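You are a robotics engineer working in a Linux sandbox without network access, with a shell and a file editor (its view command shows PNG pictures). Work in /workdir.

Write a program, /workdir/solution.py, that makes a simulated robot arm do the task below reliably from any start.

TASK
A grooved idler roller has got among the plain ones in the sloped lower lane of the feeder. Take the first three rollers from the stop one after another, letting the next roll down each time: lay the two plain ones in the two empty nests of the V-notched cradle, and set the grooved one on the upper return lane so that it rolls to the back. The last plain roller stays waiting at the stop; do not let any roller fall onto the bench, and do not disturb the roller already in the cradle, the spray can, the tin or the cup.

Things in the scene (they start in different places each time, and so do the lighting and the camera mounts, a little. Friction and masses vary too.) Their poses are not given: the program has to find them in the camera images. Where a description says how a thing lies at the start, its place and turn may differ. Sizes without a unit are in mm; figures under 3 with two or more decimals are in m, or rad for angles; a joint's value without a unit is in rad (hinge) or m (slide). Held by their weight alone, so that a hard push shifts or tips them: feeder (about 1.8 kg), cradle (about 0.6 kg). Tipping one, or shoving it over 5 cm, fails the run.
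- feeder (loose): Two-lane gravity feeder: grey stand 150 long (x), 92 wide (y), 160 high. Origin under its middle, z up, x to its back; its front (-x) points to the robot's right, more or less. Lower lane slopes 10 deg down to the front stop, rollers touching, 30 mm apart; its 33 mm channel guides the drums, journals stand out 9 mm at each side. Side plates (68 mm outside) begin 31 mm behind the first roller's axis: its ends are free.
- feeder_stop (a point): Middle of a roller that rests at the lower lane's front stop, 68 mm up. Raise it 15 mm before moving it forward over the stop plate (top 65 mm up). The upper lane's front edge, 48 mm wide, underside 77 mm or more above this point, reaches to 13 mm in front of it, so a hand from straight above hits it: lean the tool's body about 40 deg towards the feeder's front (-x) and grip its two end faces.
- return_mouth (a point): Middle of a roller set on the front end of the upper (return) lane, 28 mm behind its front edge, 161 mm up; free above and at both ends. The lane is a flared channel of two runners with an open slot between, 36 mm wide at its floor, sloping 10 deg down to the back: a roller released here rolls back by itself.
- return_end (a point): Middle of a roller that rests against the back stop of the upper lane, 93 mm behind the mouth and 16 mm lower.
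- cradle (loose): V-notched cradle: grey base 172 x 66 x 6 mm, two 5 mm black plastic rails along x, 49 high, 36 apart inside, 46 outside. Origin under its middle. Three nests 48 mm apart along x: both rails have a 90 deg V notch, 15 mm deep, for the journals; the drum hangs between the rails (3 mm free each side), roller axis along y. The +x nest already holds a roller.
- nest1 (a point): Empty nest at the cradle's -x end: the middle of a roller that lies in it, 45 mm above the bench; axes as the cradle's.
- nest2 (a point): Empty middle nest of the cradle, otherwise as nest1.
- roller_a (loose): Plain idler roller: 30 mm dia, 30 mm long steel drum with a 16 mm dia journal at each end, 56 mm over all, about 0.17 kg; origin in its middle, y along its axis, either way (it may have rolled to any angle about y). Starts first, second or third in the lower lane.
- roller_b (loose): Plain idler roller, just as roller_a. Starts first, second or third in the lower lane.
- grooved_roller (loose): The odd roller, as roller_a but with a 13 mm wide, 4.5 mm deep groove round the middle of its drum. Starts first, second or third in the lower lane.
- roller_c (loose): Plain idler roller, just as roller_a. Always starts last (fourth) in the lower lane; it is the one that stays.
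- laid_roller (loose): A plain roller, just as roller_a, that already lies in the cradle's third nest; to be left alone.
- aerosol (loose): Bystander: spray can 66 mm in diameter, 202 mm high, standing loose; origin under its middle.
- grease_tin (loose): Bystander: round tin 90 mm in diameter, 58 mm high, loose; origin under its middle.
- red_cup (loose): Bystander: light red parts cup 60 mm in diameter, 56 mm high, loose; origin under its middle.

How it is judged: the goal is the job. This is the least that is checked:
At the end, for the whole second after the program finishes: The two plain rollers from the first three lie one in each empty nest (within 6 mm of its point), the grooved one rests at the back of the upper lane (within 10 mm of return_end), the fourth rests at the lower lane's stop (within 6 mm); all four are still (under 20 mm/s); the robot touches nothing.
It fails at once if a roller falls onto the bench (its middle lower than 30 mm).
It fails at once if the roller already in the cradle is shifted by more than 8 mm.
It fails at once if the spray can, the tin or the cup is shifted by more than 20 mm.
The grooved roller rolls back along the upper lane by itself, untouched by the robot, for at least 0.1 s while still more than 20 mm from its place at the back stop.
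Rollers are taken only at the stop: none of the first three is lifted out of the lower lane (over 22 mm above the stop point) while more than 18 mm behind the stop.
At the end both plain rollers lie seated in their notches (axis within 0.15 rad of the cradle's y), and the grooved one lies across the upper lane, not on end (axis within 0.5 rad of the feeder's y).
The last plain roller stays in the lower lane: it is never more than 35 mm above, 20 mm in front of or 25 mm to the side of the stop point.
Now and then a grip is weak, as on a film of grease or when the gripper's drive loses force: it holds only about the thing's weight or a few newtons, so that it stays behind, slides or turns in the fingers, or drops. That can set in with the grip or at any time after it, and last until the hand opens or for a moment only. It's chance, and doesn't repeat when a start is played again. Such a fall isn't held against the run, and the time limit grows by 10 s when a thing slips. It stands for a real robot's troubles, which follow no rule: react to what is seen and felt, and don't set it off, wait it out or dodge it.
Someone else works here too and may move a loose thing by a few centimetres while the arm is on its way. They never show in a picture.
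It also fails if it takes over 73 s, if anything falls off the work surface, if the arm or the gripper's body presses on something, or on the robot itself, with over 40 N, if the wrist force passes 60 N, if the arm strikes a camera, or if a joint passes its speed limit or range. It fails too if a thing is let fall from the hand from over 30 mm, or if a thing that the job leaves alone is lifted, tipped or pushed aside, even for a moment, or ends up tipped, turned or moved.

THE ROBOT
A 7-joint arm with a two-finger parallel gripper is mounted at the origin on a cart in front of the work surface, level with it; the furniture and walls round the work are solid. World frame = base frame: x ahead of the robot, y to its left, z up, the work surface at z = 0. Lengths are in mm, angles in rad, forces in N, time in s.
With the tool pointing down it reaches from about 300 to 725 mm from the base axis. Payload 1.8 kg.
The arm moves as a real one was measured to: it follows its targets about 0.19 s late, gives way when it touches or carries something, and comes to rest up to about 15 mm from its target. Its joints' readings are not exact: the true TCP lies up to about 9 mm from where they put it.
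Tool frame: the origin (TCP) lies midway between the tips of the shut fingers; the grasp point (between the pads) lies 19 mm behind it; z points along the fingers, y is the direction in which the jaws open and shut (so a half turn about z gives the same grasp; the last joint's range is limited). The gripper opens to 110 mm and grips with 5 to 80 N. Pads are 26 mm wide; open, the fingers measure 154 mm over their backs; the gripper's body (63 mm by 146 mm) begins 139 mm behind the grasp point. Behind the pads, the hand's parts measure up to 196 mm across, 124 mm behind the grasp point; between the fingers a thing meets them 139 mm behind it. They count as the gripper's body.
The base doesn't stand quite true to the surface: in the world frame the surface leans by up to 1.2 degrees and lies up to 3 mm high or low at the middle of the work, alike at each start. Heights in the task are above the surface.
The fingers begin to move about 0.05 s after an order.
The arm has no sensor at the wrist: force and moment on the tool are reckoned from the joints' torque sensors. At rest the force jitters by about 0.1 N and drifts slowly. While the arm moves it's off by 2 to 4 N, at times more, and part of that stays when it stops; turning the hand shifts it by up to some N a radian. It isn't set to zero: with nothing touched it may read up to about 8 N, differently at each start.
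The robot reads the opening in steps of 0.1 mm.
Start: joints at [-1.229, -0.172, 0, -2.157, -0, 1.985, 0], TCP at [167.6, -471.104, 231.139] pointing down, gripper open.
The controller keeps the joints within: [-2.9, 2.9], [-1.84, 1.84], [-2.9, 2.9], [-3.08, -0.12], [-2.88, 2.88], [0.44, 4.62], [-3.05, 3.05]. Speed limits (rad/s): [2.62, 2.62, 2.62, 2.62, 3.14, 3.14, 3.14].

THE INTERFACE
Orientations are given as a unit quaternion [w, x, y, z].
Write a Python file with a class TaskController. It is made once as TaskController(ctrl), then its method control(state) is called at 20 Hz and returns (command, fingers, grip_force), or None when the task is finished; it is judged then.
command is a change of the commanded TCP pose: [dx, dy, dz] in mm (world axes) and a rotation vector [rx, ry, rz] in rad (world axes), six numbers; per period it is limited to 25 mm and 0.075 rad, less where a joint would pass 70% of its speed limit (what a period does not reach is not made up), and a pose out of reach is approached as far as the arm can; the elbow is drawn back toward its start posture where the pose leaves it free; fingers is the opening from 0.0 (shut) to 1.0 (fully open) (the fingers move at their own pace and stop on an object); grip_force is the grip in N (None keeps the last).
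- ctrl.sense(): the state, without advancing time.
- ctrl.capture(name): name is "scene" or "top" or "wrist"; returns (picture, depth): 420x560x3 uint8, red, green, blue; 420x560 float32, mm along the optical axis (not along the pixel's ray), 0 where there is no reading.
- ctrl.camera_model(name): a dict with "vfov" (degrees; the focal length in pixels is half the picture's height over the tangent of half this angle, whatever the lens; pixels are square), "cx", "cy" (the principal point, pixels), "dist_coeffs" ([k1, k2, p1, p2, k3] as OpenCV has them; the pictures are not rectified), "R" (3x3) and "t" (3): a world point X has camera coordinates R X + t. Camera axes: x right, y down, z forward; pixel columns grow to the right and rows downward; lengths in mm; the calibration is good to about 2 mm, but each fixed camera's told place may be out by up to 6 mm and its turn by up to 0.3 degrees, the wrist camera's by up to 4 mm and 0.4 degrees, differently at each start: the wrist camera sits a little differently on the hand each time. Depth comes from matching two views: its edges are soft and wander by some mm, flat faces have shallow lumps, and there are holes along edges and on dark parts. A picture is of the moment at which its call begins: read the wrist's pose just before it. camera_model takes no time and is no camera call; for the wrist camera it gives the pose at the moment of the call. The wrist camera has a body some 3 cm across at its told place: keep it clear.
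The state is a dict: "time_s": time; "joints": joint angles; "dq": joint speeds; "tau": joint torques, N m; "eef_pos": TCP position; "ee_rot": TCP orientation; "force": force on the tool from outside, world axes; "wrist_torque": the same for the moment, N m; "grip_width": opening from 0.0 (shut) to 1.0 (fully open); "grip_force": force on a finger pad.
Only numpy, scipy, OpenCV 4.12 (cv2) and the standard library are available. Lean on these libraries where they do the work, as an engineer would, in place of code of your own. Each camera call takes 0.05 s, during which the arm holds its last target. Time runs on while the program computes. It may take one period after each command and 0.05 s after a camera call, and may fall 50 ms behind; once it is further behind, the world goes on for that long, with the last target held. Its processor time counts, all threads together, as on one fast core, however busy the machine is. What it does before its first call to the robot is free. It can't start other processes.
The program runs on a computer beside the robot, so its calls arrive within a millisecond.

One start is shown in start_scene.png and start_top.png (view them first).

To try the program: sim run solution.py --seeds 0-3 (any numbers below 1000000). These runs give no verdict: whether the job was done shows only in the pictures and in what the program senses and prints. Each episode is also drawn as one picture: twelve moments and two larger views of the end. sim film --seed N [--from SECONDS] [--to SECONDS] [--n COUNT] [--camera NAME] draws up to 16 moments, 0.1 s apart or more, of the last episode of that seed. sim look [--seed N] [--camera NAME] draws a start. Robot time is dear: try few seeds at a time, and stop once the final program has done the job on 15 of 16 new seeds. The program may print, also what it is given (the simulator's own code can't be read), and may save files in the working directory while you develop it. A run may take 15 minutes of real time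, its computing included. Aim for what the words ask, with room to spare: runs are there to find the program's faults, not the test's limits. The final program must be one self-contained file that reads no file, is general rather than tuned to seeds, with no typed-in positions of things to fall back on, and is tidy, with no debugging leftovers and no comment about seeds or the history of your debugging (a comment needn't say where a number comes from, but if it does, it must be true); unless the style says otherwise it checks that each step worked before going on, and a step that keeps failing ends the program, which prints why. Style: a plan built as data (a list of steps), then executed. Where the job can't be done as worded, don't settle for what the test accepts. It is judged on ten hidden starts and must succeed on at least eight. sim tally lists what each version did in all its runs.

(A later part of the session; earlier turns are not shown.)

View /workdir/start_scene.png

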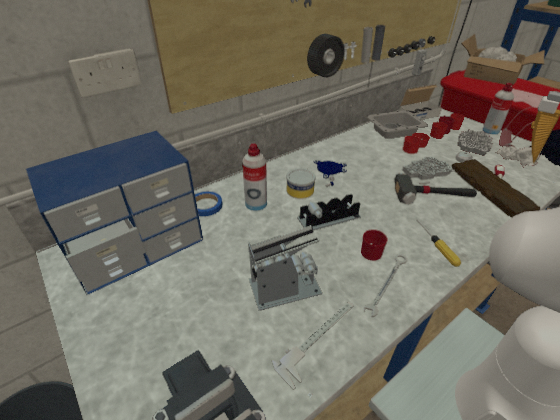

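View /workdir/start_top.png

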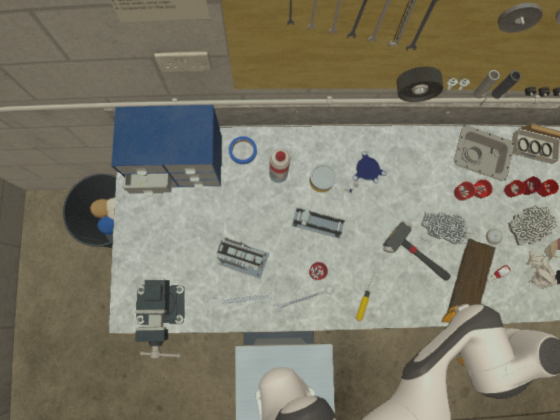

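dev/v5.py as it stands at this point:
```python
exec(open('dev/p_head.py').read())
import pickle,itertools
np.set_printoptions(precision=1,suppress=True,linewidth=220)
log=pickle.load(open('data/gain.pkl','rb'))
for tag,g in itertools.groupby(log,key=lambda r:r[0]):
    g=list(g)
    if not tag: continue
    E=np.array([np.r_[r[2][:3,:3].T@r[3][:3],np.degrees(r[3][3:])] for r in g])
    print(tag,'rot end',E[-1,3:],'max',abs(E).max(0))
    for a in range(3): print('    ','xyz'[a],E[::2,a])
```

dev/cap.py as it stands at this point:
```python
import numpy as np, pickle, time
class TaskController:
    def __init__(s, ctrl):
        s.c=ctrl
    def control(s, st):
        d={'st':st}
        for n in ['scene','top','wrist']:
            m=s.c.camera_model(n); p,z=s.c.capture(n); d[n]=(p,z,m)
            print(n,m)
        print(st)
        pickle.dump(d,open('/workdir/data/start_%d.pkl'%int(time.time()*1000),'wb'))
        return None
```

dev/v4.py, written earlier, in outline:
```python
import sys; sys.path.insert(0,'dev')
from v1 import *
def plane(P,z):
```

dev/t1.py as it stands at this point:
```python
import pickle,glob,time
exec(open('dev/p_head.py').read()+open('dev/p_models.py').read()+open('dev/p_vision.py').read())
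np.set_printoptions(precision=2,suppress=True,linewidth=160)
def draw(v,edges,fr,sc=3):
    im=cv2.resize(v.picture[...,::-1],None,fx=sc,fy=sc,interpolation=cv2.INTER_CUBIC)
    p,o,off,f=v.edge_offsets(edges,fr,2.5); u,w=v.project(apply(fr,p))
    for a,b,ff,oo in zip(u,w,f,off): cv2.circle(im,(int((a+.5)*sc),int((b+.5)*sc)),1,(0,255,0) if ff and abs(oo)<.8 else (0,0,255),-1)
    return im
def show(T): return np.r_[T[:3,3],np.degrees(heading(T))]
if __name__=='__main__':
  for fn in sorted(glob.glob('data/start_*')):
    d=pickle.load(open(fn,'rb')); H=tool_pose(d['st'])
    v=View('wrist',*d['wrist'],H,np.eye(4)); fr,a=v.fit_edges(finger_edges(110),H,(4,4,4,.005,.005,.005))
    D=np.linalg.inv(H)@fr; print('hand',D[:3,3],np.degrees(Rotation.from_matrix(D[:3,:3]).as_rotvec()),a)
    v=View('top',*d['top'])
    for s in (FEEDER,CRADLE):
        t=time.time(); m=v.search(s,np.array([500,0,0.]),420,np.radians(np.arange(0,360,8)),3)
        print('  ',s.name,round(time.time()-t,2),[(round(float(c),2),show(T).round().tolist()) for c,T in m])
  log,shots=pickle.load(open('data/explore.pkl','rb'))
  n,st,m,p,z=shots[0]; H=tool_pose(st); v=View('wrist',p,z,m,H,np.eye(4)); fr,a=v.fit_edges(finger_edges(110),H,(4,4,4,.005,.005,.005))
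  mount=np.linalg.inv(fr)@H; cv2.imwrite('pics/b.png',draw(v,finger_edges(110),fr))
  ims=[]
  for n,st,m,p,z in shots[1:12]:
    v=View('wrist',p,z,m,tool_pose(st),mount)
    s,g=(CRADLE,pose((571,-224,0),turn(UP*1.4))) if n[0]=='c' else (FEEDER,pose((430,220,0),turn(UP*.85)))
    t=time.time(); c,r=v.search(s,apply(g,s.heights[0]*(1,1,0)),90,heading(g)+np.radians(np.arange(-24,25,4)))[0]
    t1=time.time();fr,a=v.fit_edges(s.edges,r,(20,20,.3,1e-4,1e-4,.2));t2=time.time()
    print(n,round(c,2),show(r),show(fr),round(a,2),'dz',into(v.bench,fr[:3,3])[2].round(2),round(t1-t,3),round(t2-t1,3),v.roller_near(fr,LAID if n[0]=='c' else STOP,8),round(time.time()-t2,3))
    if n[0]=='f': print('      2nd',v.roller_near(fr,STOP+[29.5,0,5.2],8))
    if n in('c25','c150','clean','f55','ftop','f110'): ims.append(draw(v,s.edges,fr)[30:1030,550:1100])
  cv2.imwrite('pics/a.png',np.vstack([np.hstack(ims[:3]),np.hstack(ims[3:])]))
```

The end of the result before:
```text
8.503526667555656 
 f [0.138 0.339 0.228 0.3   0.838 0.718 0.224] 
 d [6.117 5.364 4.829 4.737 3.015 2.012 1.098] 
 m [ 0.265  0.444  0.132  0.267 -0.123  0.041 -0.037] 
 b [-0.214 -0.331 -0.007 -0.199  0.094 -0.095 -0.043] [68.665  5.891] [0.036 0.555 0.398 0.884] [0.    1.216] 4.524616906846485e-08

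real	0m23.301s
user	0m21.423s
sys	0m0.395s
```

```bash
cd /workdir; cat dev/p_head.py > dev/gain.py; cat >> dev/gain.py <<'E'
import pickle
DH=[(0,333,0),(0,0,-1),(0,316,1),(82.5,0,1),(-82.5,384,-1),(0,0,1),(88,0,1)]
def jac(q,tcp):
    T=np.eye(4);c=[]
    for (a,d,sa),t in zip(DH,q):
        ca=1-abs(sa);co,s=np.cos(t),np.sin(t)
        T=T@np.array([[co,-s,0,a],[s*ca,co*ca,-sa,-sa*d],[s*sa,co*sa,ca,ca*d],[0,0,0,1]]);c.append(T)
    c=np.array(c); return np.c_[np.cross(c[:,:3,2],tcp-c[:,:3,3])/1000,c[:,:3,2]].T
U=np.array([1000,1000,1000,1,1,1.])
FR=np.array([.18,.34,.2,.3,.84,.72,.22])
def tool(yaw,lean):
    c,s=np.cos(lean),np.sin(lean)
    return turn(yaw*UP)@np.array([[c,0,s],[0,-1,0],[s,0,-c]]).T
class TaskController:
    def __init__(s,c): s.c=c; s.g=s.run(); s.log=[]; s.hist=None; s.trim=np.zeros(6); s.k=(0,0,0,0); s.tag=None; s.s=np.zeros(7)
    def control(s,st):
        s.st=st; y=tool_pose(st)
        if s.hist is None: s.ref=y; s.cmd=y; s.hist=[y]*8
        try: next(s.g)
        except StopIteration:
            pickle.dump(s.log,open('/workdir/data/gain2.pkl','wb')); return None
        s.hist.append(s.ref)
        e=np.mean([difference(s.hist[-1-k],y) for k in (3,4,5,6)],axis=0)
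        kp,ki,ff,ke=s.k
        J=jac(st['joints'],st['eef_pos']); Jp=np.linalg.pinv(J)
        K=J.T@np.diag([70,70,70,6,6,6])@J+np.diag([40,30,50,25,35,25,10])
        s.s=np.clip(s.s+Jp@(difference(s.ref,s.hist[-2])/U)/.001+ke*PERIOD*(Jp@(e/U)),-1,1)
        s.trim+=PERIOD*ki*e
        new=displaced(s.ref,s.trim+kp*e+ff*U*(J@np.linalg.solve(K,FR*s.s))); d=difference(new,s.cmd); s.cmd=new
        s.log.append((s.tag,st,s.ref,e,s.trim.copy(),new)); return d,1.,30
    def move(s,T,t,w):
        a=s.ref; d=difference(T,a); n=int(t*20)
        for i in range(1,n+1):
            u=i/n; s.ref=displaced(a,d*u*u*(3-2*u)); yield
        for i in range(int(w*20)): yield
    def run(s):
        s.k=(0,1.5,1,0)
        yield from s.move(pose((450,-300,260),tool(.5,0)),1.8,0)
        for ci,(p,R) in enumerate([((520,-150,180),tool(1.0,0)),((420,130,200),tool(1.1,.65))]):
            s.k=(0,1.5,1,0); s.tag=(ci,'arrive'); A=pose(p,R)
            yield from s.move(A,2.2,1)
            for k in [(0,1.5,1,0),(.3,1.5,1,1000),(.3,2,1,3000),(.4,2,1.25,1000)]:
                s.k=k
                s.tag=(ci,k,'in'); yield from s.move(A@pose((0,0,50)),1,1)
                s.tag=(ci,k,'side'); yield from s.move(A@pose((0,3,50)),.2,1.1)
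                s.tag=(ci,k,'out'); yield from s.move(A,1,1)
E
sim run dev/gain.py --seeds 1; sed -i 's/gain.pkl/gain2.pkl/' dev/v5.py; python3 dev/v5.py
```

```text
seed 1: ran (51.9 s)
  peaks (forces smoothed over 0.04 s; joint_speed as a share of its limit): {'wrist_N': 0.99, 'joint_speed': 0.29}
seed 1 drawn, picture: /workdir/pics/film_9_1.png
1 run
(0, 'arrive') rot end [ 0.5 -0.2 -0.4] max [3.2 5.2 3.7 0.6 0.5 1.2]
     x [-2.5 -2.8 -3.2 -2.6 -1.1  0.1  0.4  0.  -0.5 -0.7 -0.6 -0.3 -0.1  0.  -0.2 -0.5 -1.2 -0.8  0.7  1.4  1.4  1.2  0.9  0.5  0.4  1.   2.   2.7  3.   2.9  2.8  2.7]
     y [ 5.2  3.5  1.9  1.6  0.4 -1.  -2.4 -3.3 -3.6 -3.4 -2.9 -2.3 -1.3 -0.4  0.2  0.7  1.3  1.5  1.4  1.4  1.4  1.3  1.2  1.   0.8  0.4  0.  -0.3 -0.5 -0.5 -0.5 -0.5]
     z [-0.4 -1.  -2.3 -3.7 -2.5 -0.1  2.2  3.3  3.1  2.2  1.2  0.5 -0.4 -1.7 -2.9 -3.4 -3.3 -2.8 -2.2 -1.8 -1.5 -1.3 -1.1 -1.1 -1.1 -1.  -1.  -1.  -0.9 -0.9 -0.9 -0.9]
(0, (0, 1.5, 1, 0), 'in') rot end [ 0.2 -0.1  0. ] max [2.6 1.7 3.4 0.6 0.2 0.4]
     x [2.6 2.6 2.6 2.4 2.  1.4 0.8 0.5 0.4 0.4 0.6 0.7 0.8 0.7 0.7 0.6 0.7 0.7 0.7 0.8]
     y [-0.5 -0.6 -0.7 -1.2 -1.6 -1.7 -1.4 -1.  -0.6 -0.1  0.2  0.5  0.6  0.4  0.2  0.1 -0.  -0.1 -0.1 -0.1]
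     z [-0.9 -0.9 -0.4  1.2  2.8  3.4  2.9  1.8  0.5 -0.7 -1.5 -2.1 -2.3 -2.1 -2.1 -2.1 -2.  -2.1 -2.  -2. ]
(0, (0, 1.5, 1, 0), 'side') rot end [0.1 0.1 0.3] max [2.  3.  3.3 0.3 0.4 0.4]
     x [0.8 0.7 0.7 1.1 1.8 2.  1.8 1.4 0.9 0.5 0.3 0.2 0.2]
     y [-0.2 -0.2 -0.4 -1.5 -2.4 -3.  -2.7 -2.2 -1.7 -1.4 -1.1 -0.9 -0.8]
     z [-2.  -2.  -1.4  0.6  2.4  3.2  3.3  3.1  3.1  3.   3.   2.9  2.9]
(0, (0, 1.5, 1, 0), 'out') rot end [-0.9  0.4 -0. ] max [6.1 2.2 3.2 1.4 0.6 0.6]
     x [ 0.2  0.1 -0.1 -0.9 -1.9 -3.1 -3.9 -4.1 -4.4 -5.  -5.5 -5.9 -6.1 -6.1 -6.  -5.9 -5.8 -5.6 -4.9 -4.1]
     y [-0.7 -0.6 -0.6 -0.3  0.3  0.7  0.8  0.7  0.7  0.9  1.2  1.5  1.7  1.9  2.1  2.2  2.2  2.2  2.1  1.9]
     z [ 2.9  2.8  2.4  0.8 -1.  -2.  -1.9 -0.9  0.4  1.6  2.5  3.1  3.2  3.   3.   3.   3.   2.9  2.9  2.9]
(0, (0.3, 1.5, 1, 1000), 'in') rot end [ 0.2  0.1 -0. ] max [4.7 1.7 6.3 1.1 0.8 0.5]
     x [-3.3 -2.4  1.9  4.7  3.9  3.3  3.7  4.4  4.5  4.2  3.7  3.1  2.5  1.9  1.4  1.2  1.   0.8  0.6  0.5]
     y [ 1.7  1.4  0.8  0.8  0.6 -0.  -0.7 -1.1 -1.  -0.6 -0.   0.4  0.7  0.5  0.3  0.2 -0.2 -0.5 -0.8 -0.8]
     z [ 2.9  2.8  1.2 -2.6 -5.6 -6.3 -5.2 -3.6 -2.4 -2.1 -2.5 -3.1 -3.2 -3.  -2.9 -2.3 -1.3 -0.2  0.5  0.7]
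(0, (0.3, 1.5, 1, 1000), 'side') rot end [ 0.   0.1 -0.1] max [2.1 0.8 2.  0.2 0.2 0.1]
     x [ 0.5  0.5  0.6  1.3  2.   2.1  1.6  1.   0.4 -0.  -0.2 -0.2 -0.2]
     y [-0.8 -0.8 -0.4  0.3  0.7  0.4  0.3  0.3  0.4  0.4  0.4  0.3  0.2]
     z [0.7 0.7 0.7 1.2 1.7 2.  1.8 1.4 0.9 0.5 0.4 0.4 0.5]
(0, (0.3, 1.5, 1, 1000), 'out') rot end [-0.1 -0.2  0. ] max [1.2 2.3 2.5 0.1 0.2 0.1]
     x [-0.1 -0.  -0.  -0.3 -0.6 -0.9 -1.1 -1.1 -1.1 -1.  -0.9 -0.8 -0.7 -0.6 -0.5 -0.3 -0.3 -0.3 -0.3 -0.3]
     y [ 0.2  0.2 -0.1 -0.9 -1.8 -2.3 -2.3 -2.1 -1.7 -1.2 -0.8 -0.6 -0.7 -0.7 -0.7 -0.4 -0.   0.2  0.6  0.8]
     z [ 0.5  0.5  0.5  0.2 -0.8 -1.7 -1.8 -1.   0.3  1.5  2.3  2.5  2.1  2.   2.   1.8  1.3  0.3 -0.8 -1.6]
(0, (0.3, 2, 1, 3000), 'in') rot end [ 0.1  0.1 -0.1] max [3.1 1.2 2.2 0.1 0.3 0.3]
     x [-0.2 -0.1 -0.   0.1 -0.  -0.4 -0.7 -0.4  0.   0.6  1.5  2.2  2.   1.2  0.  -1.2 -2.4 -3.1 -2.5 -1.5]
     y [ 0.8  0.8  0.9  1.2  1.   0.8  0.7  0.7  0.7  0.6  0.5  0.3  0.4  0.1 -0.6 -0.5 -0.3 -0.3 -0.3 -0.3]
     z [-1.7 -1.7 -1.4 -1.1 -0.6 -0.4 -0.7 -1.3 -1.8 -2.1 -2.2 -2.1 -1.5 -1.2 -0.7 -0.3  0.1  0.7  1.2  1.3]
(0, (0.3, 2, 1, 3000), 'side') rot end [0. 0. 0.] max [2.2 1.8 1.5 0.1 0.1 0.2]
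     x [-0.   1.3  1.9  2.2  2.1  1.9  1.7  1.6  1.3  0.9  0.4  0.1  0. ]
     y [-0.3 -0.4 -0.1  1.1  1.8  1.5  1.   0.5  0.2  0.   0.1  0.1  0.1]
     z [1.2 1.2 1.2 1.3 1.5 1.4 1.2 0.9 0.6 0.4 0.2 0.2 0.2]
(0, (0.3, 2, 1, 3000), 'out') rot end [-0.1 -0.1 -0.1] max [0.9 2.6 2.6 0.1 0.3 0.1]
     x [-0.  -0.  -0.1 -0.4 -0.5 -0.6 -0.5 -0.5 -0.5 -0.5 -0.6 -0.7 -0.9 -0.9 -0.7 -0.5 -0.5 -0.5 -0.5 -0.5]
     y [ 0.   0.  -0.4 -1.3 -2.2 -2.6 -2.6 -2.3 -1.8 -1.2 -0.6 -0.2 -0.3 -0.   0.3  1.   1.2  1.2  1.2  1.2]
     z [ 0.2  0.2  0.3 -0.1 -1.1 -2.  -2.  -1.   0.4  1.7  2.5  2.6  1.8  0.8 -0.3 -0.9 -0.9 -0.9 -0.9 -0.9]
(0, (0.4, 2, 1.25, 1000), 'in') rot end [-0.2  0.4  0.4] max [2.5 1.2 2.2 0.4 0.4 0.6]
     x [-0.5 -0.3  0.4  0.4  0.4  0.8  1.4  1.8  0.9 -0.1 -0.   0.   1.1  2.3  1.8  0.9  0.5 -0.2 -1.9 -2.5]
     y [ 1.2  1.2  0.4 -0.2 -0.5 -0.7 -0.8 -0.7 -0.1  0.5  0.7  0.8  0.7  0.3  0.2  0.1 -0.2 -0.3 -0.3 -0.5]
     z [-0.9 -0.9 -1.  -1.3 -1.4 -1.3 -1.2 -1.3 -1.5 -1.8 -2.  -2.1 -1.8 -1.6 -1.6 -1.5 -1.1 -0.2  1.   2. ]
(0, (0.4, 2, 1.25, 1000), 'side') rot end [ 0.3 -0.2 -0.5] max [2.5 2.5 2.8 0.3 0.4 0.6]
     x [-2.5 -2.4 -0.9  0.8  1.2  1.6  2.   0.3 -1.2 -1.2 -1.3  0.2  1.8]
     y [-0.6 -0.6  0.2  2.   2.3  1.6  1.4  0.5 -0.8 -0.9 -1.4 -2.5 -1.9]
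     z [ 2.3  2.3  2.3  2.6  2.8  2.3  1.1 -0.3 -1.5 -2.  -1.5 -0.5  0.7]
(0, (0.4, 2, 1.25, 1000), 'out') rot end [ 0.2 -0.3 -0.3] max [2.1 1.9 2.6 0.4 0.3 0.6]
     x [ 2.   2.   1.2 -0.7 -1.  -1.2 -1.9 -1.9 -2.1 -2.  -1.6 -0.4  0.1  0.5  0.9  1.   1.1  1.3  1.2  0.2]
     y [-1.7 -1.8 -1.7 -1.1 -0.4  0.4  0.8  0.6  0.5  0.5  0.5  0.2 -0.1 -0.2  0.   0.7  1.1  1.2  1.3  1.4]
     z [ 1.6  2.   1.9  1.3  0.3 -0.3  0.1  1.1  2.   2.5  2.6  2.5  1.9  1.7  1.2 -0.1 -1.4 -2.  -2.  -1.9]
(1, 'arrive') rot end [-0.4  0.6  0.2] max [2.5 7.6 3.9 0.4 0.6 0.2]
     x [-0.2 -0.3 -1.1 -1.8 -1.6 -0.7 -0.2 -0.3 -0.9 -1.6 -2.3 -2.4 -1.6 -0.4  0.5  1.   1.3  1.5  1.7  1.9  2.   2.   2.   1.8  1.5  1.1  1.   0.8  0.5  0.1 -0.3 -0.7]
     y [ 1.2  0.8  0.6 -1.2 -3.7 -5.9 -7.2 -7.6 -7.2 -6.2 -5.  -3.7 -2.6 -1.7 -0.9 -0.   0.8  1.5  2.2  2.8  3.3  3.8  4.3  4.8  5.   4.6  4.1  3.8  3.7  3.7  3.7  3.7]
     z [-1.6 -1.1 -1.2 -1.6 -2.6 -3.6 -3.9 -3.6 -2.9 -2.2 -1.6 -1.3 -0.9 -0.4 -0.2 -0.1 -0.1 -0.2 -0.2 -0.1  0.1  0.3  0.6  0.9  1.3  1.6  1.9  2.   2.   2.   1.9  1.9]
(1, (0, 1.5, 1, 0), 'in') rot end [ 0.1 -0.2 -0.1] max [2.4 3.7 1.8 0.5 0.6 0.2]
     x [-1.  -1.3 -0.9  0.4  1.9  2.4  2.1  1.8  1.6  1.5  1.3  0.7  0.2 -0.1 -0.3 -0.3 -0.3 -0.5 -0.6 -0.8]
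     y [ 3.7  3.7  3.6  3.3  3.2  3.   2.9  2.8  2.7  2.5  2.   1.  -0.2 -1.2 -1.8 -2.2 -2.4 -2.5 -2.6 -2.6]
     z [ 1.8  1.8  1.3  0.5  0.2  0.2  0.4  0.4  0.3  0.  -0.3 -0.8 -1.5 -1.8 -1.5 -1.4 -1.3 -1.3 -1.3 -1.4]
(1, (0, 1.5, 1, 0), 'side') rot end [-0.4 -0.  -0. ] max [1.9 2.8 1.4 0.4 0.2 0.3]
     x [-0.9 -1.  -0.9 -0.6 -0.4 -0.3 -0.6 -0.9 -1.3 -1.5 -1.6 -1.7 -1.8]
     y [-2.7 -2.7 -2.5 -2.4 -2.6 -2.8 -2.5 -2.  -1.6 -1.3 -1.1 -0.9 -0.9]
     z [-1.4 -1.4 -1.2 -0.3  0.4  0.6  0.4  0.1 -0.1 -0.3 -0.4 -0.5 -0.5]
(1, (0, 1.5, 1, 0), 'out') rot end [-0.   0.2  0.1] max [3.2 1.8 4.  0.4 0.5 0.6]
     x [-1.9 -1.9 -1.4 -1.8 -2.5 -2.9 -3.1 -3.2 -3.1 -2.8 -2.4 -2.  -1.7 -1.1 -0.2  0.4  0.6  0.6  0.6  0.7]
     y [-0.8 -0.7 -0.8 -1.4 -1.4 -1.3 -1.3 -1.3 -1.2 -1.2 -1.1 -1.  -0.6  0.3  1.1  1.6  1.8  1.8  1.7  1.7]
     z [-0.5 -0.6 -0.4 -0.6 -1.3 -2.  -2.1 -1.6 -0.7  0.5  1.9  3.1  3.9  3.8  3.2  2.8  2.6  2.6  2.7  2.7]
(1, (0.3, 1.5, 1, 1000), 'in') rot end [ 0.  -0.1  0.1] max [2.8 2.3 2.8 0.1 0.3 0.4]
     x [0.7 0.8 1.4 2.2 2.2 1.7 1.1 0.7 1.  1.8 2.6 2.8 2.6 2.1 1.5 1.1 1.  1.  0.9 0.8]
     y [ 1.6  1.5  1.5  0.8  1.1  1.7  1.8  1.7  1.8  2.1  2.3  2.   1.5  0.4 -0.5 -0.8 -0.8 -0.7 -0.7 -0.9]
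     z [ 2.8  2.8  2.1  0.5 -0.8 -1.1 -0.8 -0.4 -0.3 -0.5 -0.8 -1.2 -1.5 -1.3 -0.8 -0.6 -0.6 -0.7 -0.7 -0.7]
(1, (0.3, 1.5, 1, 1000), 'side') rot end [ 0.   0.2 -0.2] max [1.7 0.9 1.2 0.2 0.2 0.2]
     x [ 0.8  0.7  0.6  0.1 -0.4 -0.9 -1.3 -1.6 -1.7 -1.6 -1.3 -1.1 -0.9]
     y [-0.9 -0.8 -0.3  0.3  0.2 -0.3 -0.7 -0.9 -0.8 -0.7 -0.6 -0.6 -0.5]
     z [-0.7 -0.8 -0.8 -0.3  0.4  0.8  1.   1.1  1.2  1.2  1.1  1.   0.8]
(1, (0.3, 1.5, 1, 1000), 'out') rot end [-0.1  0.1  0.1] max [4.  2.3 6.1 0.2 0.4 0.5]
     x [-0.6 -0.3 -0.3  0.1  0.8  1.3  1.   0.  -1.3 -2.7 -3.6 -4.  -3.3 -1.9 -0.6  0.1  0.2  0.2  0.2  0.2]
     y [-0.4 -0.3 -0.3  0.3  1.1  1.1  0.3 -0.7 -1.5 -1.9 -2.1 -2.2 -2.  -0.8  0.5  1.2  1.3  1.2  0.8  0.5]
     z [ 0.6  0.4 -0.1 -2.1 -4.8 -6.1 -5.7 -3.9 -1.7  0.2  1.7  2.7  2.9  2.   1.1  0.5  0.4  0.5  0.6  0.6]
(1, (0.3, 2, 1, 3000), 'in') rot end [ 0.1 -0.1  0. ] max [2.5 2.3 2.2 0.2 0.4 0.4]
     x [0.2 0.2 0.2 0.1 0.  0.4 0.8 1.1 1.9 2.5 2.5 2.3 1.9 1.4 0.7 0.6 0.5 0.6 0.5 0.5]
     y [ 0.4  0.3 -0.2 -0.8 -0.6  0.6  1.8  2.3  1.9  1.7  1.7  1.5  1.5  0.6 -0.6 -1.4 -1.4 -1.4 -1.4 -1.4]
     z [ 0.7  0.7  1.   1.8  2.2  1.7  0.8  0.4  0.5  0.4  0.1 -0.6 -1.5 -1.6 -1.1 -0.9 -0.9 -0.9 -0.9 -0.9]
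(1, (0.3, 2, 1, 3000), 'side') rot end [-0.1 -0.   0. ] max [1.3 1.1 1.2 0.1 0.2 0.2]
     x [ 0.4  0.  -0.2 -0.9 -1.3 -1.1 -0.7 -0.4 -0.2  0.   0.3  0.4  0.2]
     y [-1.1 -0.8 -0.6 -0.5 -0.3 -0.2 -0.2 -0.5 -0.5 -0.4 -0.3 -0.2  0.1]
     z [-0.9 -0.8 -0.5  0.2  0.7  0.9  1.   1.2  1.1  0.9  0.7  0.6  0.3]
(1, (0.3, 2, 1, 3000), 'out') rot end [-0.1  0.   0.3] max [4.4 2.4 5.3 0.3 0.5 0.5]
     x [-0.2 -0.4 -0.8 -0.4  0.5  1.1  1.  -0.  -1.5 -2.9 -4.  -4.4 -3.5 -1.4  0.5  1.2  1.2  1.3  1.5  1.6]
     y [ 0.5  0.7  0.8  1.   1.3  1.   0.2 -0.8 -1.6 -1.9 -2.  -2.2 -2.  -0.1  1.7  2.   1.2  0.9  0.6  0.4]
     z [ 0.1 -0.  -0.5 -2.2 -4.3 -5.3 -4.7 -2.9 -0.8  1.2  2.7  3.6  3.3  1.7  0.3 -0.2  0.   0.1  0.4  0.5]
(1, (0.4, 2, 1.25, 1000), 'in') rot end [ 0.  -0.1  0. ] max [3.1 1.6 1.7 0.2 0.2 0.3]
     x [ 1.4  0.9  0.6  0.6  0.1 -0.3 -0.3 -0.1  0.7  2.2  3.1  2.3  1.1  0.  -0.3 -0.5 -0.6 -0.6 -0.1  0.3]
     y [ 0.4  0.6  0.5 -0.4 -0.6 -0.1  0.7  1.3  1.6  1.6  1.3  0.5 -0.1 -0.9 -1.1 -1.2 -1.5 -1.5 -1.1 -0.7]
     z [ 0.5  0.5  0.6  1.2  1.7  1.4  0.7 -0.1 -0.6 -0.9 -0.7 -0.5 -0.6 -0.6 -0.4 -0.4 -0.4 -0.4 -0.6 -0.8]
(1, (0.4, 2, 1.25, 1000), 'side') rot end [ 0.2  0.3 -0.2] max [1.3 1.  1.1 0.3 0.3 0.2]
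     x [ 0.4  0.4  0.4  0.  -0.6 -1.  -1.3 -1.2 -1.3 -1.3 -1.3 -1.3 -1.1]
     y [-0.6 -0.6 -0.3  0.6  1.   0.5  0.3  0.3  0.3 -0.6 -0.8 -0.3 -0.2]
     z [-0.9 -0.9 -0.8 -0.1  0.6  1.   1.1  1.1  1.1  1.   0.5  0.1 -0.1]
(1, (0.4, 2, 1.25, 1000), 'out') rot end [0.  0.1 0.1] max [3.3 2.4 3.6 0.3 0.5 0.5]
     x [-1.  -1.  -0.4  0.8  1.8  1.9  1.2 -0.2 -1.6 -2.8 -3.3 -3.  -2.1 -0.4  1.   1.9  2.3  2.2  1.5  0.3]
     y [-0.2 -0.2  1.2  2.3  2.1  1.1  0.  -0.7 -1.3 -1.6 -1.7 -1.5 -0.6  1.3  2.4  1.  -0.3 -0.5 -1.1 -0. ]
     z [-0.2 -0.2 -0.7 -1.9 -3.2 -3.6 -3.  -1.5  0.3  2.   3.   3.3  2.7  1.2  0.1 -0.2 -0.1 -0.   0.4  0.7]
```

```bash
cd /workdir; sed -i '/print/d' dev/cap.py; sim run dev/cap.py --seeds 6-17 | tail -1; cat > dev/t3.py <<'E'
exec(open('dev/t1.py').read().split("if __name__")[0])
ims=[]
for fn in sorted(glob.glob('data/start_*')):
    d=pickle.load(open(fn,'rb')); H=tool_pose(d['st'])
    v=View('wrist',*d['wrist'],H,np.eye(4)); fr,a=v.fit_edges(finger_edges(110),H,(4,4,4,.005,.005,.005))
    v=View('top',*d['top']); o=[into(H,fr[:3,3]).round(1),round(a,2)]; im=v.picture[...,::-1].copy()
    for s,hs in ((FEEDER,np.arange(16,165,6)),(CRADLE,np.arange(0,360,8))):
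        m=v.search(s,np.array([500,0,0.]),420,np.radians(hs),4); o+=[show(m[0][1])[[0,1,3]].round(),np.array([c for c,T in m if T is m[0][1] or np.linalg.norm(T[:3,3]-m[0][1][:3,3])>60][:2])]
        for u,w in zip(*v.project(apply(m[0][1],s.edges[::12,0]))): im[int(w+.5),int(u+.5)]=(0,255,0)
    P=v.cloud(); P=P[(P[:,2]>175)&(P[:,2]<215)&(P[:,0]>400)&(P[:,0]<830)&(abs(P[:,1])<170)]
    print(*o,'can',np.median(P,0)[:2].round()); ims.append(cv2.resize(im[130:330,140:400],None,fx=1.4,fy=1.4))
cv2.imwrite('pics/a.png',np.vstack([np.hstack(ims[i:i+6]) for i in range(0,18,6)]))
E
OMP_NUM_THREADS=1 python3 dev/t3.py
```

View /workdir/pics/a.png

```text
12 run
[-1.5 -0.7 -1.5] 0.85 [430. 222.  52.] [0.22 0.43] [ 570. -221.   80.] [0.23 0.34] can [711.  80.]
[-2.1 -0.9  0.5] 0.95 [566. 216.  58.] [0.23] [ 518. -271.    8.] [0.23 0.35] can [674.   7.]
[ 0.8 -1.7 -2.1] 0.93 [419. 101.  64.] [0.23] [ 552. -174.   48.] [0.19 0.36] can [708.   8.]
[-0.9 -4.4 -1.1] 0.85 [589. 138. 100.] [0.28 0.39] [ 596. -130.   64.] [0.21 0.36] can [717.  48.]
[ 3.6 -0.7  0.7] 0.96 [511. 298.  82.] [0.24 0.41] [ 424. -178.   40.] [0.2  0.34] can [705.  48.]
[ 1.6 -1.6  2.2] 0.9 [423. 249.  76.] [0.22 0.41] [ 492. -114.   48.] [0.23 0.36] can [690.  16.]
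[ 1.   0.1 -1.1] 0.92 [551.  71.  64.] [0.23] [ 476. -115.   72.] [0.2  0.35] can [659.  -3.]
[ 0.3 -2.5 -1.2] 0.92 [386. 176.  64.] [0.23 0.42] [ 423. -105.   88.] [0.26 0.35] can [753.  14.]
[ 0.3 -0.5 -2.7] 0.94 [550. 130.  46.] [0.24 0.4 ] [ 609. -134.   80.] [0.26 0.34] can [679.  25.]
[-0.3 -2.8 -1.1] 0.93 [439. 195.  88.] [0.21 0.39] [ 573. -189.   48.] [0.22 0.34] can [722.  49.]
[-1.3 -4.3  1.1] 0.88 [547.  35.  40.] [0.23] [ 528. -264.   88.] [0.29 0.35] can [745.  -5.]
[ 1.8 -2.2 -2.5] 0.94 [562. 270.  88.] [0.25] [ 501. -207.   48.] [0.23 0.34] can [762.  14.]
[ 0.8  0.6 -1.6] 0.92 [500. 146.  64.] [0.22 0.4 ] [ 534. -248.   24.] [0.22 0.35] can [732.  38.]
[-2.3 -0.1  1.4] 0.93 [566. 140.  64.] [0.26 0.39] [ 510. -218.   24.] [0.19 0.33] can [715.  37.]
[-0.9 -1.  -1.1] 0.9 [594. 198.  76.] [0.28 0.4 ] [551. -84. 112.] [0.23 0.35] can [657. 106.]
[ 0.9 -5.5 -2.7] 0.9 [505. 316.  82.] [0.24 0.4 ] [ 605. -139.   64.] [0.22 0.33] can [711. -12.]
[-1.5 -2.2 -1.8] 0.92 [547. 220.  82.] [0.29] [ 453. -171.   88.] [0.25 0.36] can [701.  51.]
[ 2.9 -2.2 -2.3] 0.93 [534. 150.  76.] [0.23] [ 581. -274.   72.] [0.23 0.35] can [735. -16.]
```

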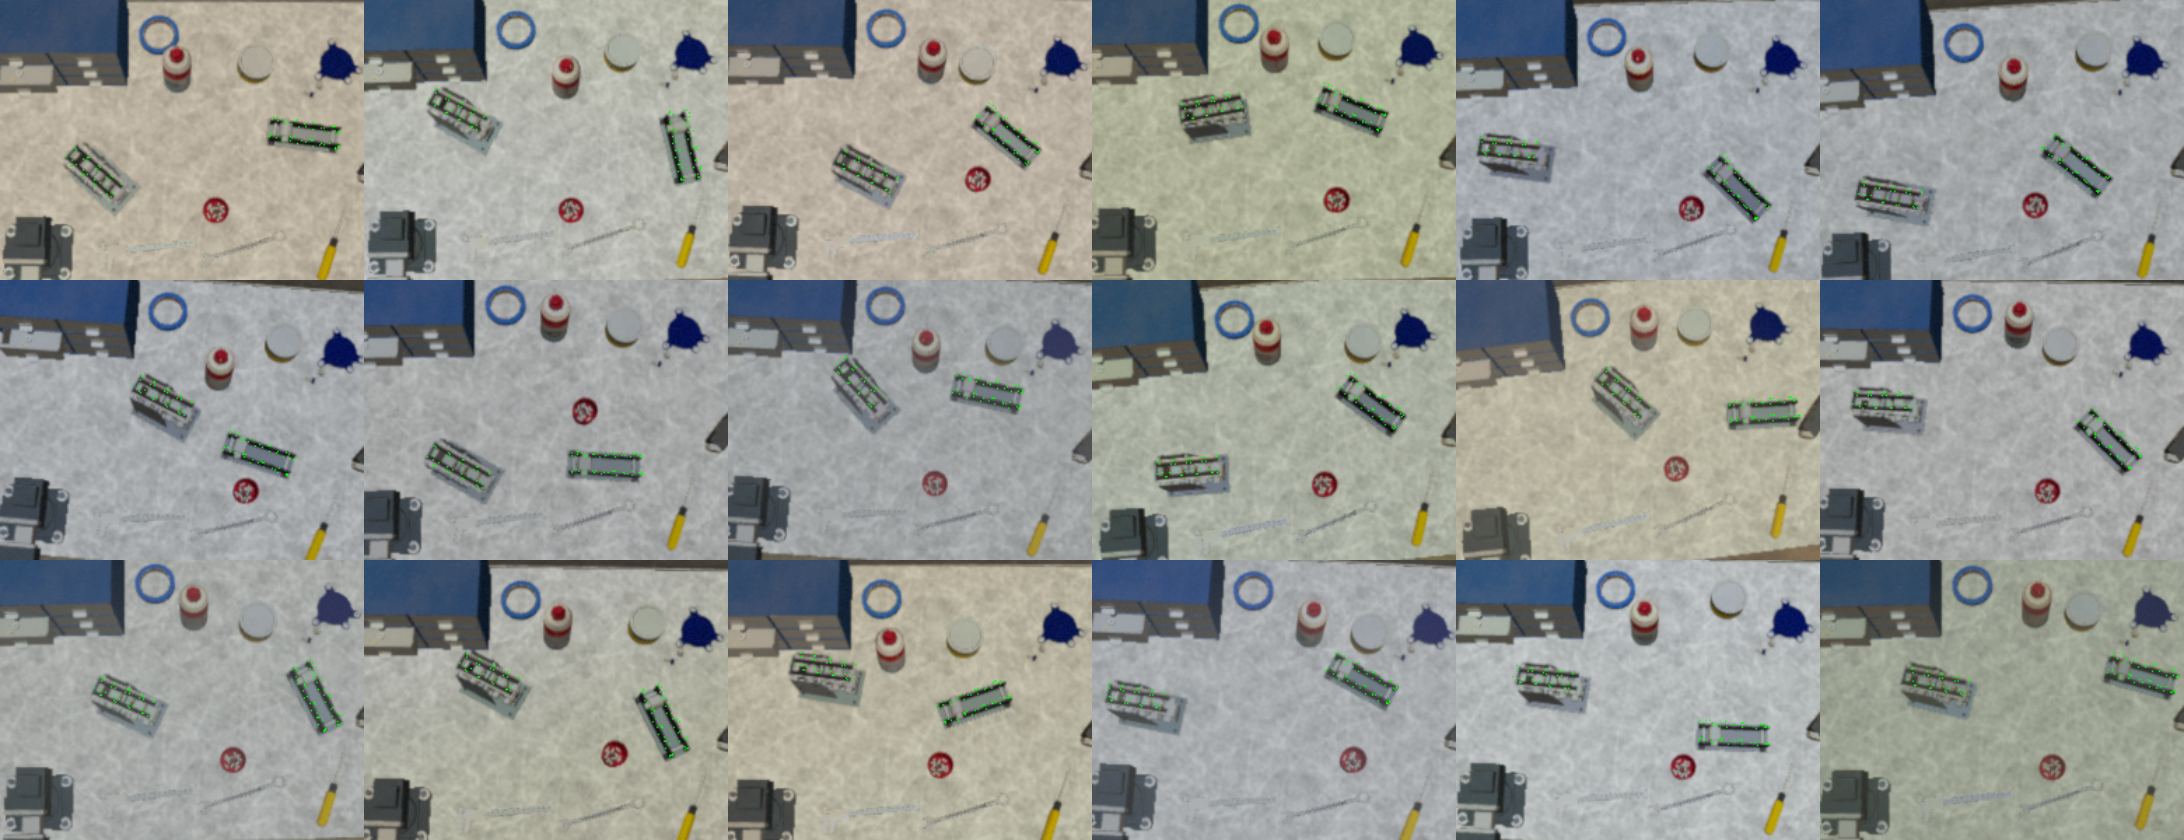

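```bash
cd /workdir; cat > dev/t4.py <<'E'
exec(open('dev/t1.py').read().split("if __name__")[0])
import sys; sys.path.insert(0,'dev')
from v4 import scat
for i,fn in enumerate(sorted(glob.glob('data/start_*'))):
    d=pickle.load(open(fn,'rb'))
    v=View('top',*d['top']); F=v.search(FEEDER,np.array([500,0,0.]),420,np.radians(np.arange(16,165,6)))[0][1]
    C=v.search(CRADLE,np.array([500,0,0.]),420,np.radians(np.arange(0,360,8)))[0][1]
    s=View('scene',*d['scene']); G,a=s.fit_edges(FEEDER.edges,s.on_bench(F),(20,20,3,1e-3,1e-3,.2),(12,9,7,5,3,2))
    P=s.cloud(); P=P[(P[:,2]>175)&(P[:,2]<215)&(P[:,0]>400)&(P[:,0]<830)&(abs(P[:,1])<170)]; c=np.median(P,0)[:2]
    P=s.cloud(); Q=P[(np.linalg.norm(P[:,:2]-c,axis=1)<55)&(P[:,2]>70)&(P[:,2]<150)]
    c=least_squares(lambda c:np.linalg.norm(Q[:,:2]-c,axis=1)-33,c+[10,-5],loss='cauchy').x
    print(i,d['top'][2]['t'][0].round(1),show(F),show(G),round(a,2),'can',c,'in F',into(G,np.r_[c,0])[:2].round(),'in C',into(C,np.r_[c,0])[:2].round())
    if i==14:
        A=into(G,P);B=into(G,v.cloud()); X=np.r_[A,B]; col=np.r_[A*0+(255,0,0),B*0+(0,0,255)]; k=(X[:,2]>25)&(abs(X[:,1]+50)<120)&(abs(X[:,0])<160)
        k2=k&(X[:,0]<-25)
        cv2.imwrite('pics/a.png',np.hstack([scat(X[k],col[k],(0,1),(-160,160,-170,70),3),scat(X[k2],col[k2],(1,2),(-170,70,0,240),3)]))
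E
OMP_NUM_THREADS=1 python3 dev/t4.py
```

View /workdir/pics/a.png

```text
0 60.9 [430.33 222.16  -1.89  52.  ] [417.13 215.4    0.06  48.84] 0.46 can [706.5   80.89] in F [  89. -306.] in C [321. -82.]
1 61.1 [565.8  215.64  -2.32  58.  ] [551.55 211.78  -6.54  58.99] 0.33 can [670.39  12.04] in F [-110. -205.] in C [190. 259.]
2 35.7 [419.35 101.45   2.44  64.  ] [418.75 116.25   0.64  62.79] 0.45 can [714.86  17.98] in F [  48. -308.] in C [251.   7.]
3 51.6 [588.91 138.16  -8.9  100.  ] [579.7  151.55  -7.47  97.45] 0.37 can [731.12  40.35] in F [-130. -136.] in C [212. -47.]
4 64.2 [510.64 298.24  -4.46  82.  ] [499.68 291.87   1.88  80.37] 0.62 can [710.57  50.84] in F [-202. -248.] in C [366.  -9.]
5 80.3 [423.26 249.3   -2.88  76.  ] [418.69 247.01   2.74  76.25] 0.44 can [693.99  15.15] in F [-160. -323.] in C [231. -64.]
6 19.4 [551.35  71.44   3.91  64.  ] [537.86  66.4   -5.63  65.06] 0.26 can [655.7   -6.89] in F [ -17. -138.] in C [ 158. -137.]
7 28.0 [386.33 176.46   1.07  64.  ] [378.19 180.27   3.32  59.94] 0.41 can [756.88  11.9 ] in F [  44. -412.] in C [ 128. -329.]
8 5.5 [549.95 130.     0.3   46.  ] [545.93 137.33   2.98  45.21] 0.22 can [689.28  24.48] in F [  21. -181.] in C [170. -52.]
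9 86.9 [438.92 194.52  -1.99  88.  ] [432.04 196.23   6.94  88.51] 0.38 can [727.72  50.1 ] in F [-138. -299.] in C [281.  45.]
10 92.3 [546.6   35.32  -7.78  40.  ] [541.55  32.7   -3.1   40.82] 0.29 can [751.81  -0.98] in F [ 137. -163.] in C [ 271. -214.]
11 32.6 [561.92 269.55  -4.04  88.  ] [551.02 257.99  -3.04  85.68] 0.53 can [763.82  11.32] in F [-230. -231.] in C [338. -50.]
12 66.9 [500.33 146.45   2.04  64.  ] [483.4  139.82  -0.79  63.86] 0.46 can [730.04  32.41] in F [  12. -269.] in C [293. 176.]
13 39.4 [566.34 140.46   0.6   64.  ] [559.18 144.66   0.18  61.68] 0.23 can [721.82  39.79] in F [ -15. -193.] in C [298. 149.]
14 51.6 [594.32 198.25   2.23  76.  ] [594.32 201.81  -2.1   80.52] 0.31 can [666.74 106.44] in F [-82. -87.] in C [ 133. -178.]
15 23.7 [504.69 316.19   3.31  82.  ] [491.95 253.5   -1.67  81.58] 0.38 can [710.61 -17.74] in F [-236. -256.] in C [155. -42.]
16 32.7 [546.68 220.21   0.01  82.  ] [549.17 210.91  -9.97  83.27] 0.43 can [715.2  53.5] in F [-137. -183.] in C [ 233. -254.]
17 61.4 [534.22 150.33  -7.57  76.  ] [536.84 160.1    0.6   74.78] 0.32 can [746.87 -16.4 ] in F [-115. -249.] in C [296. -78.]
```

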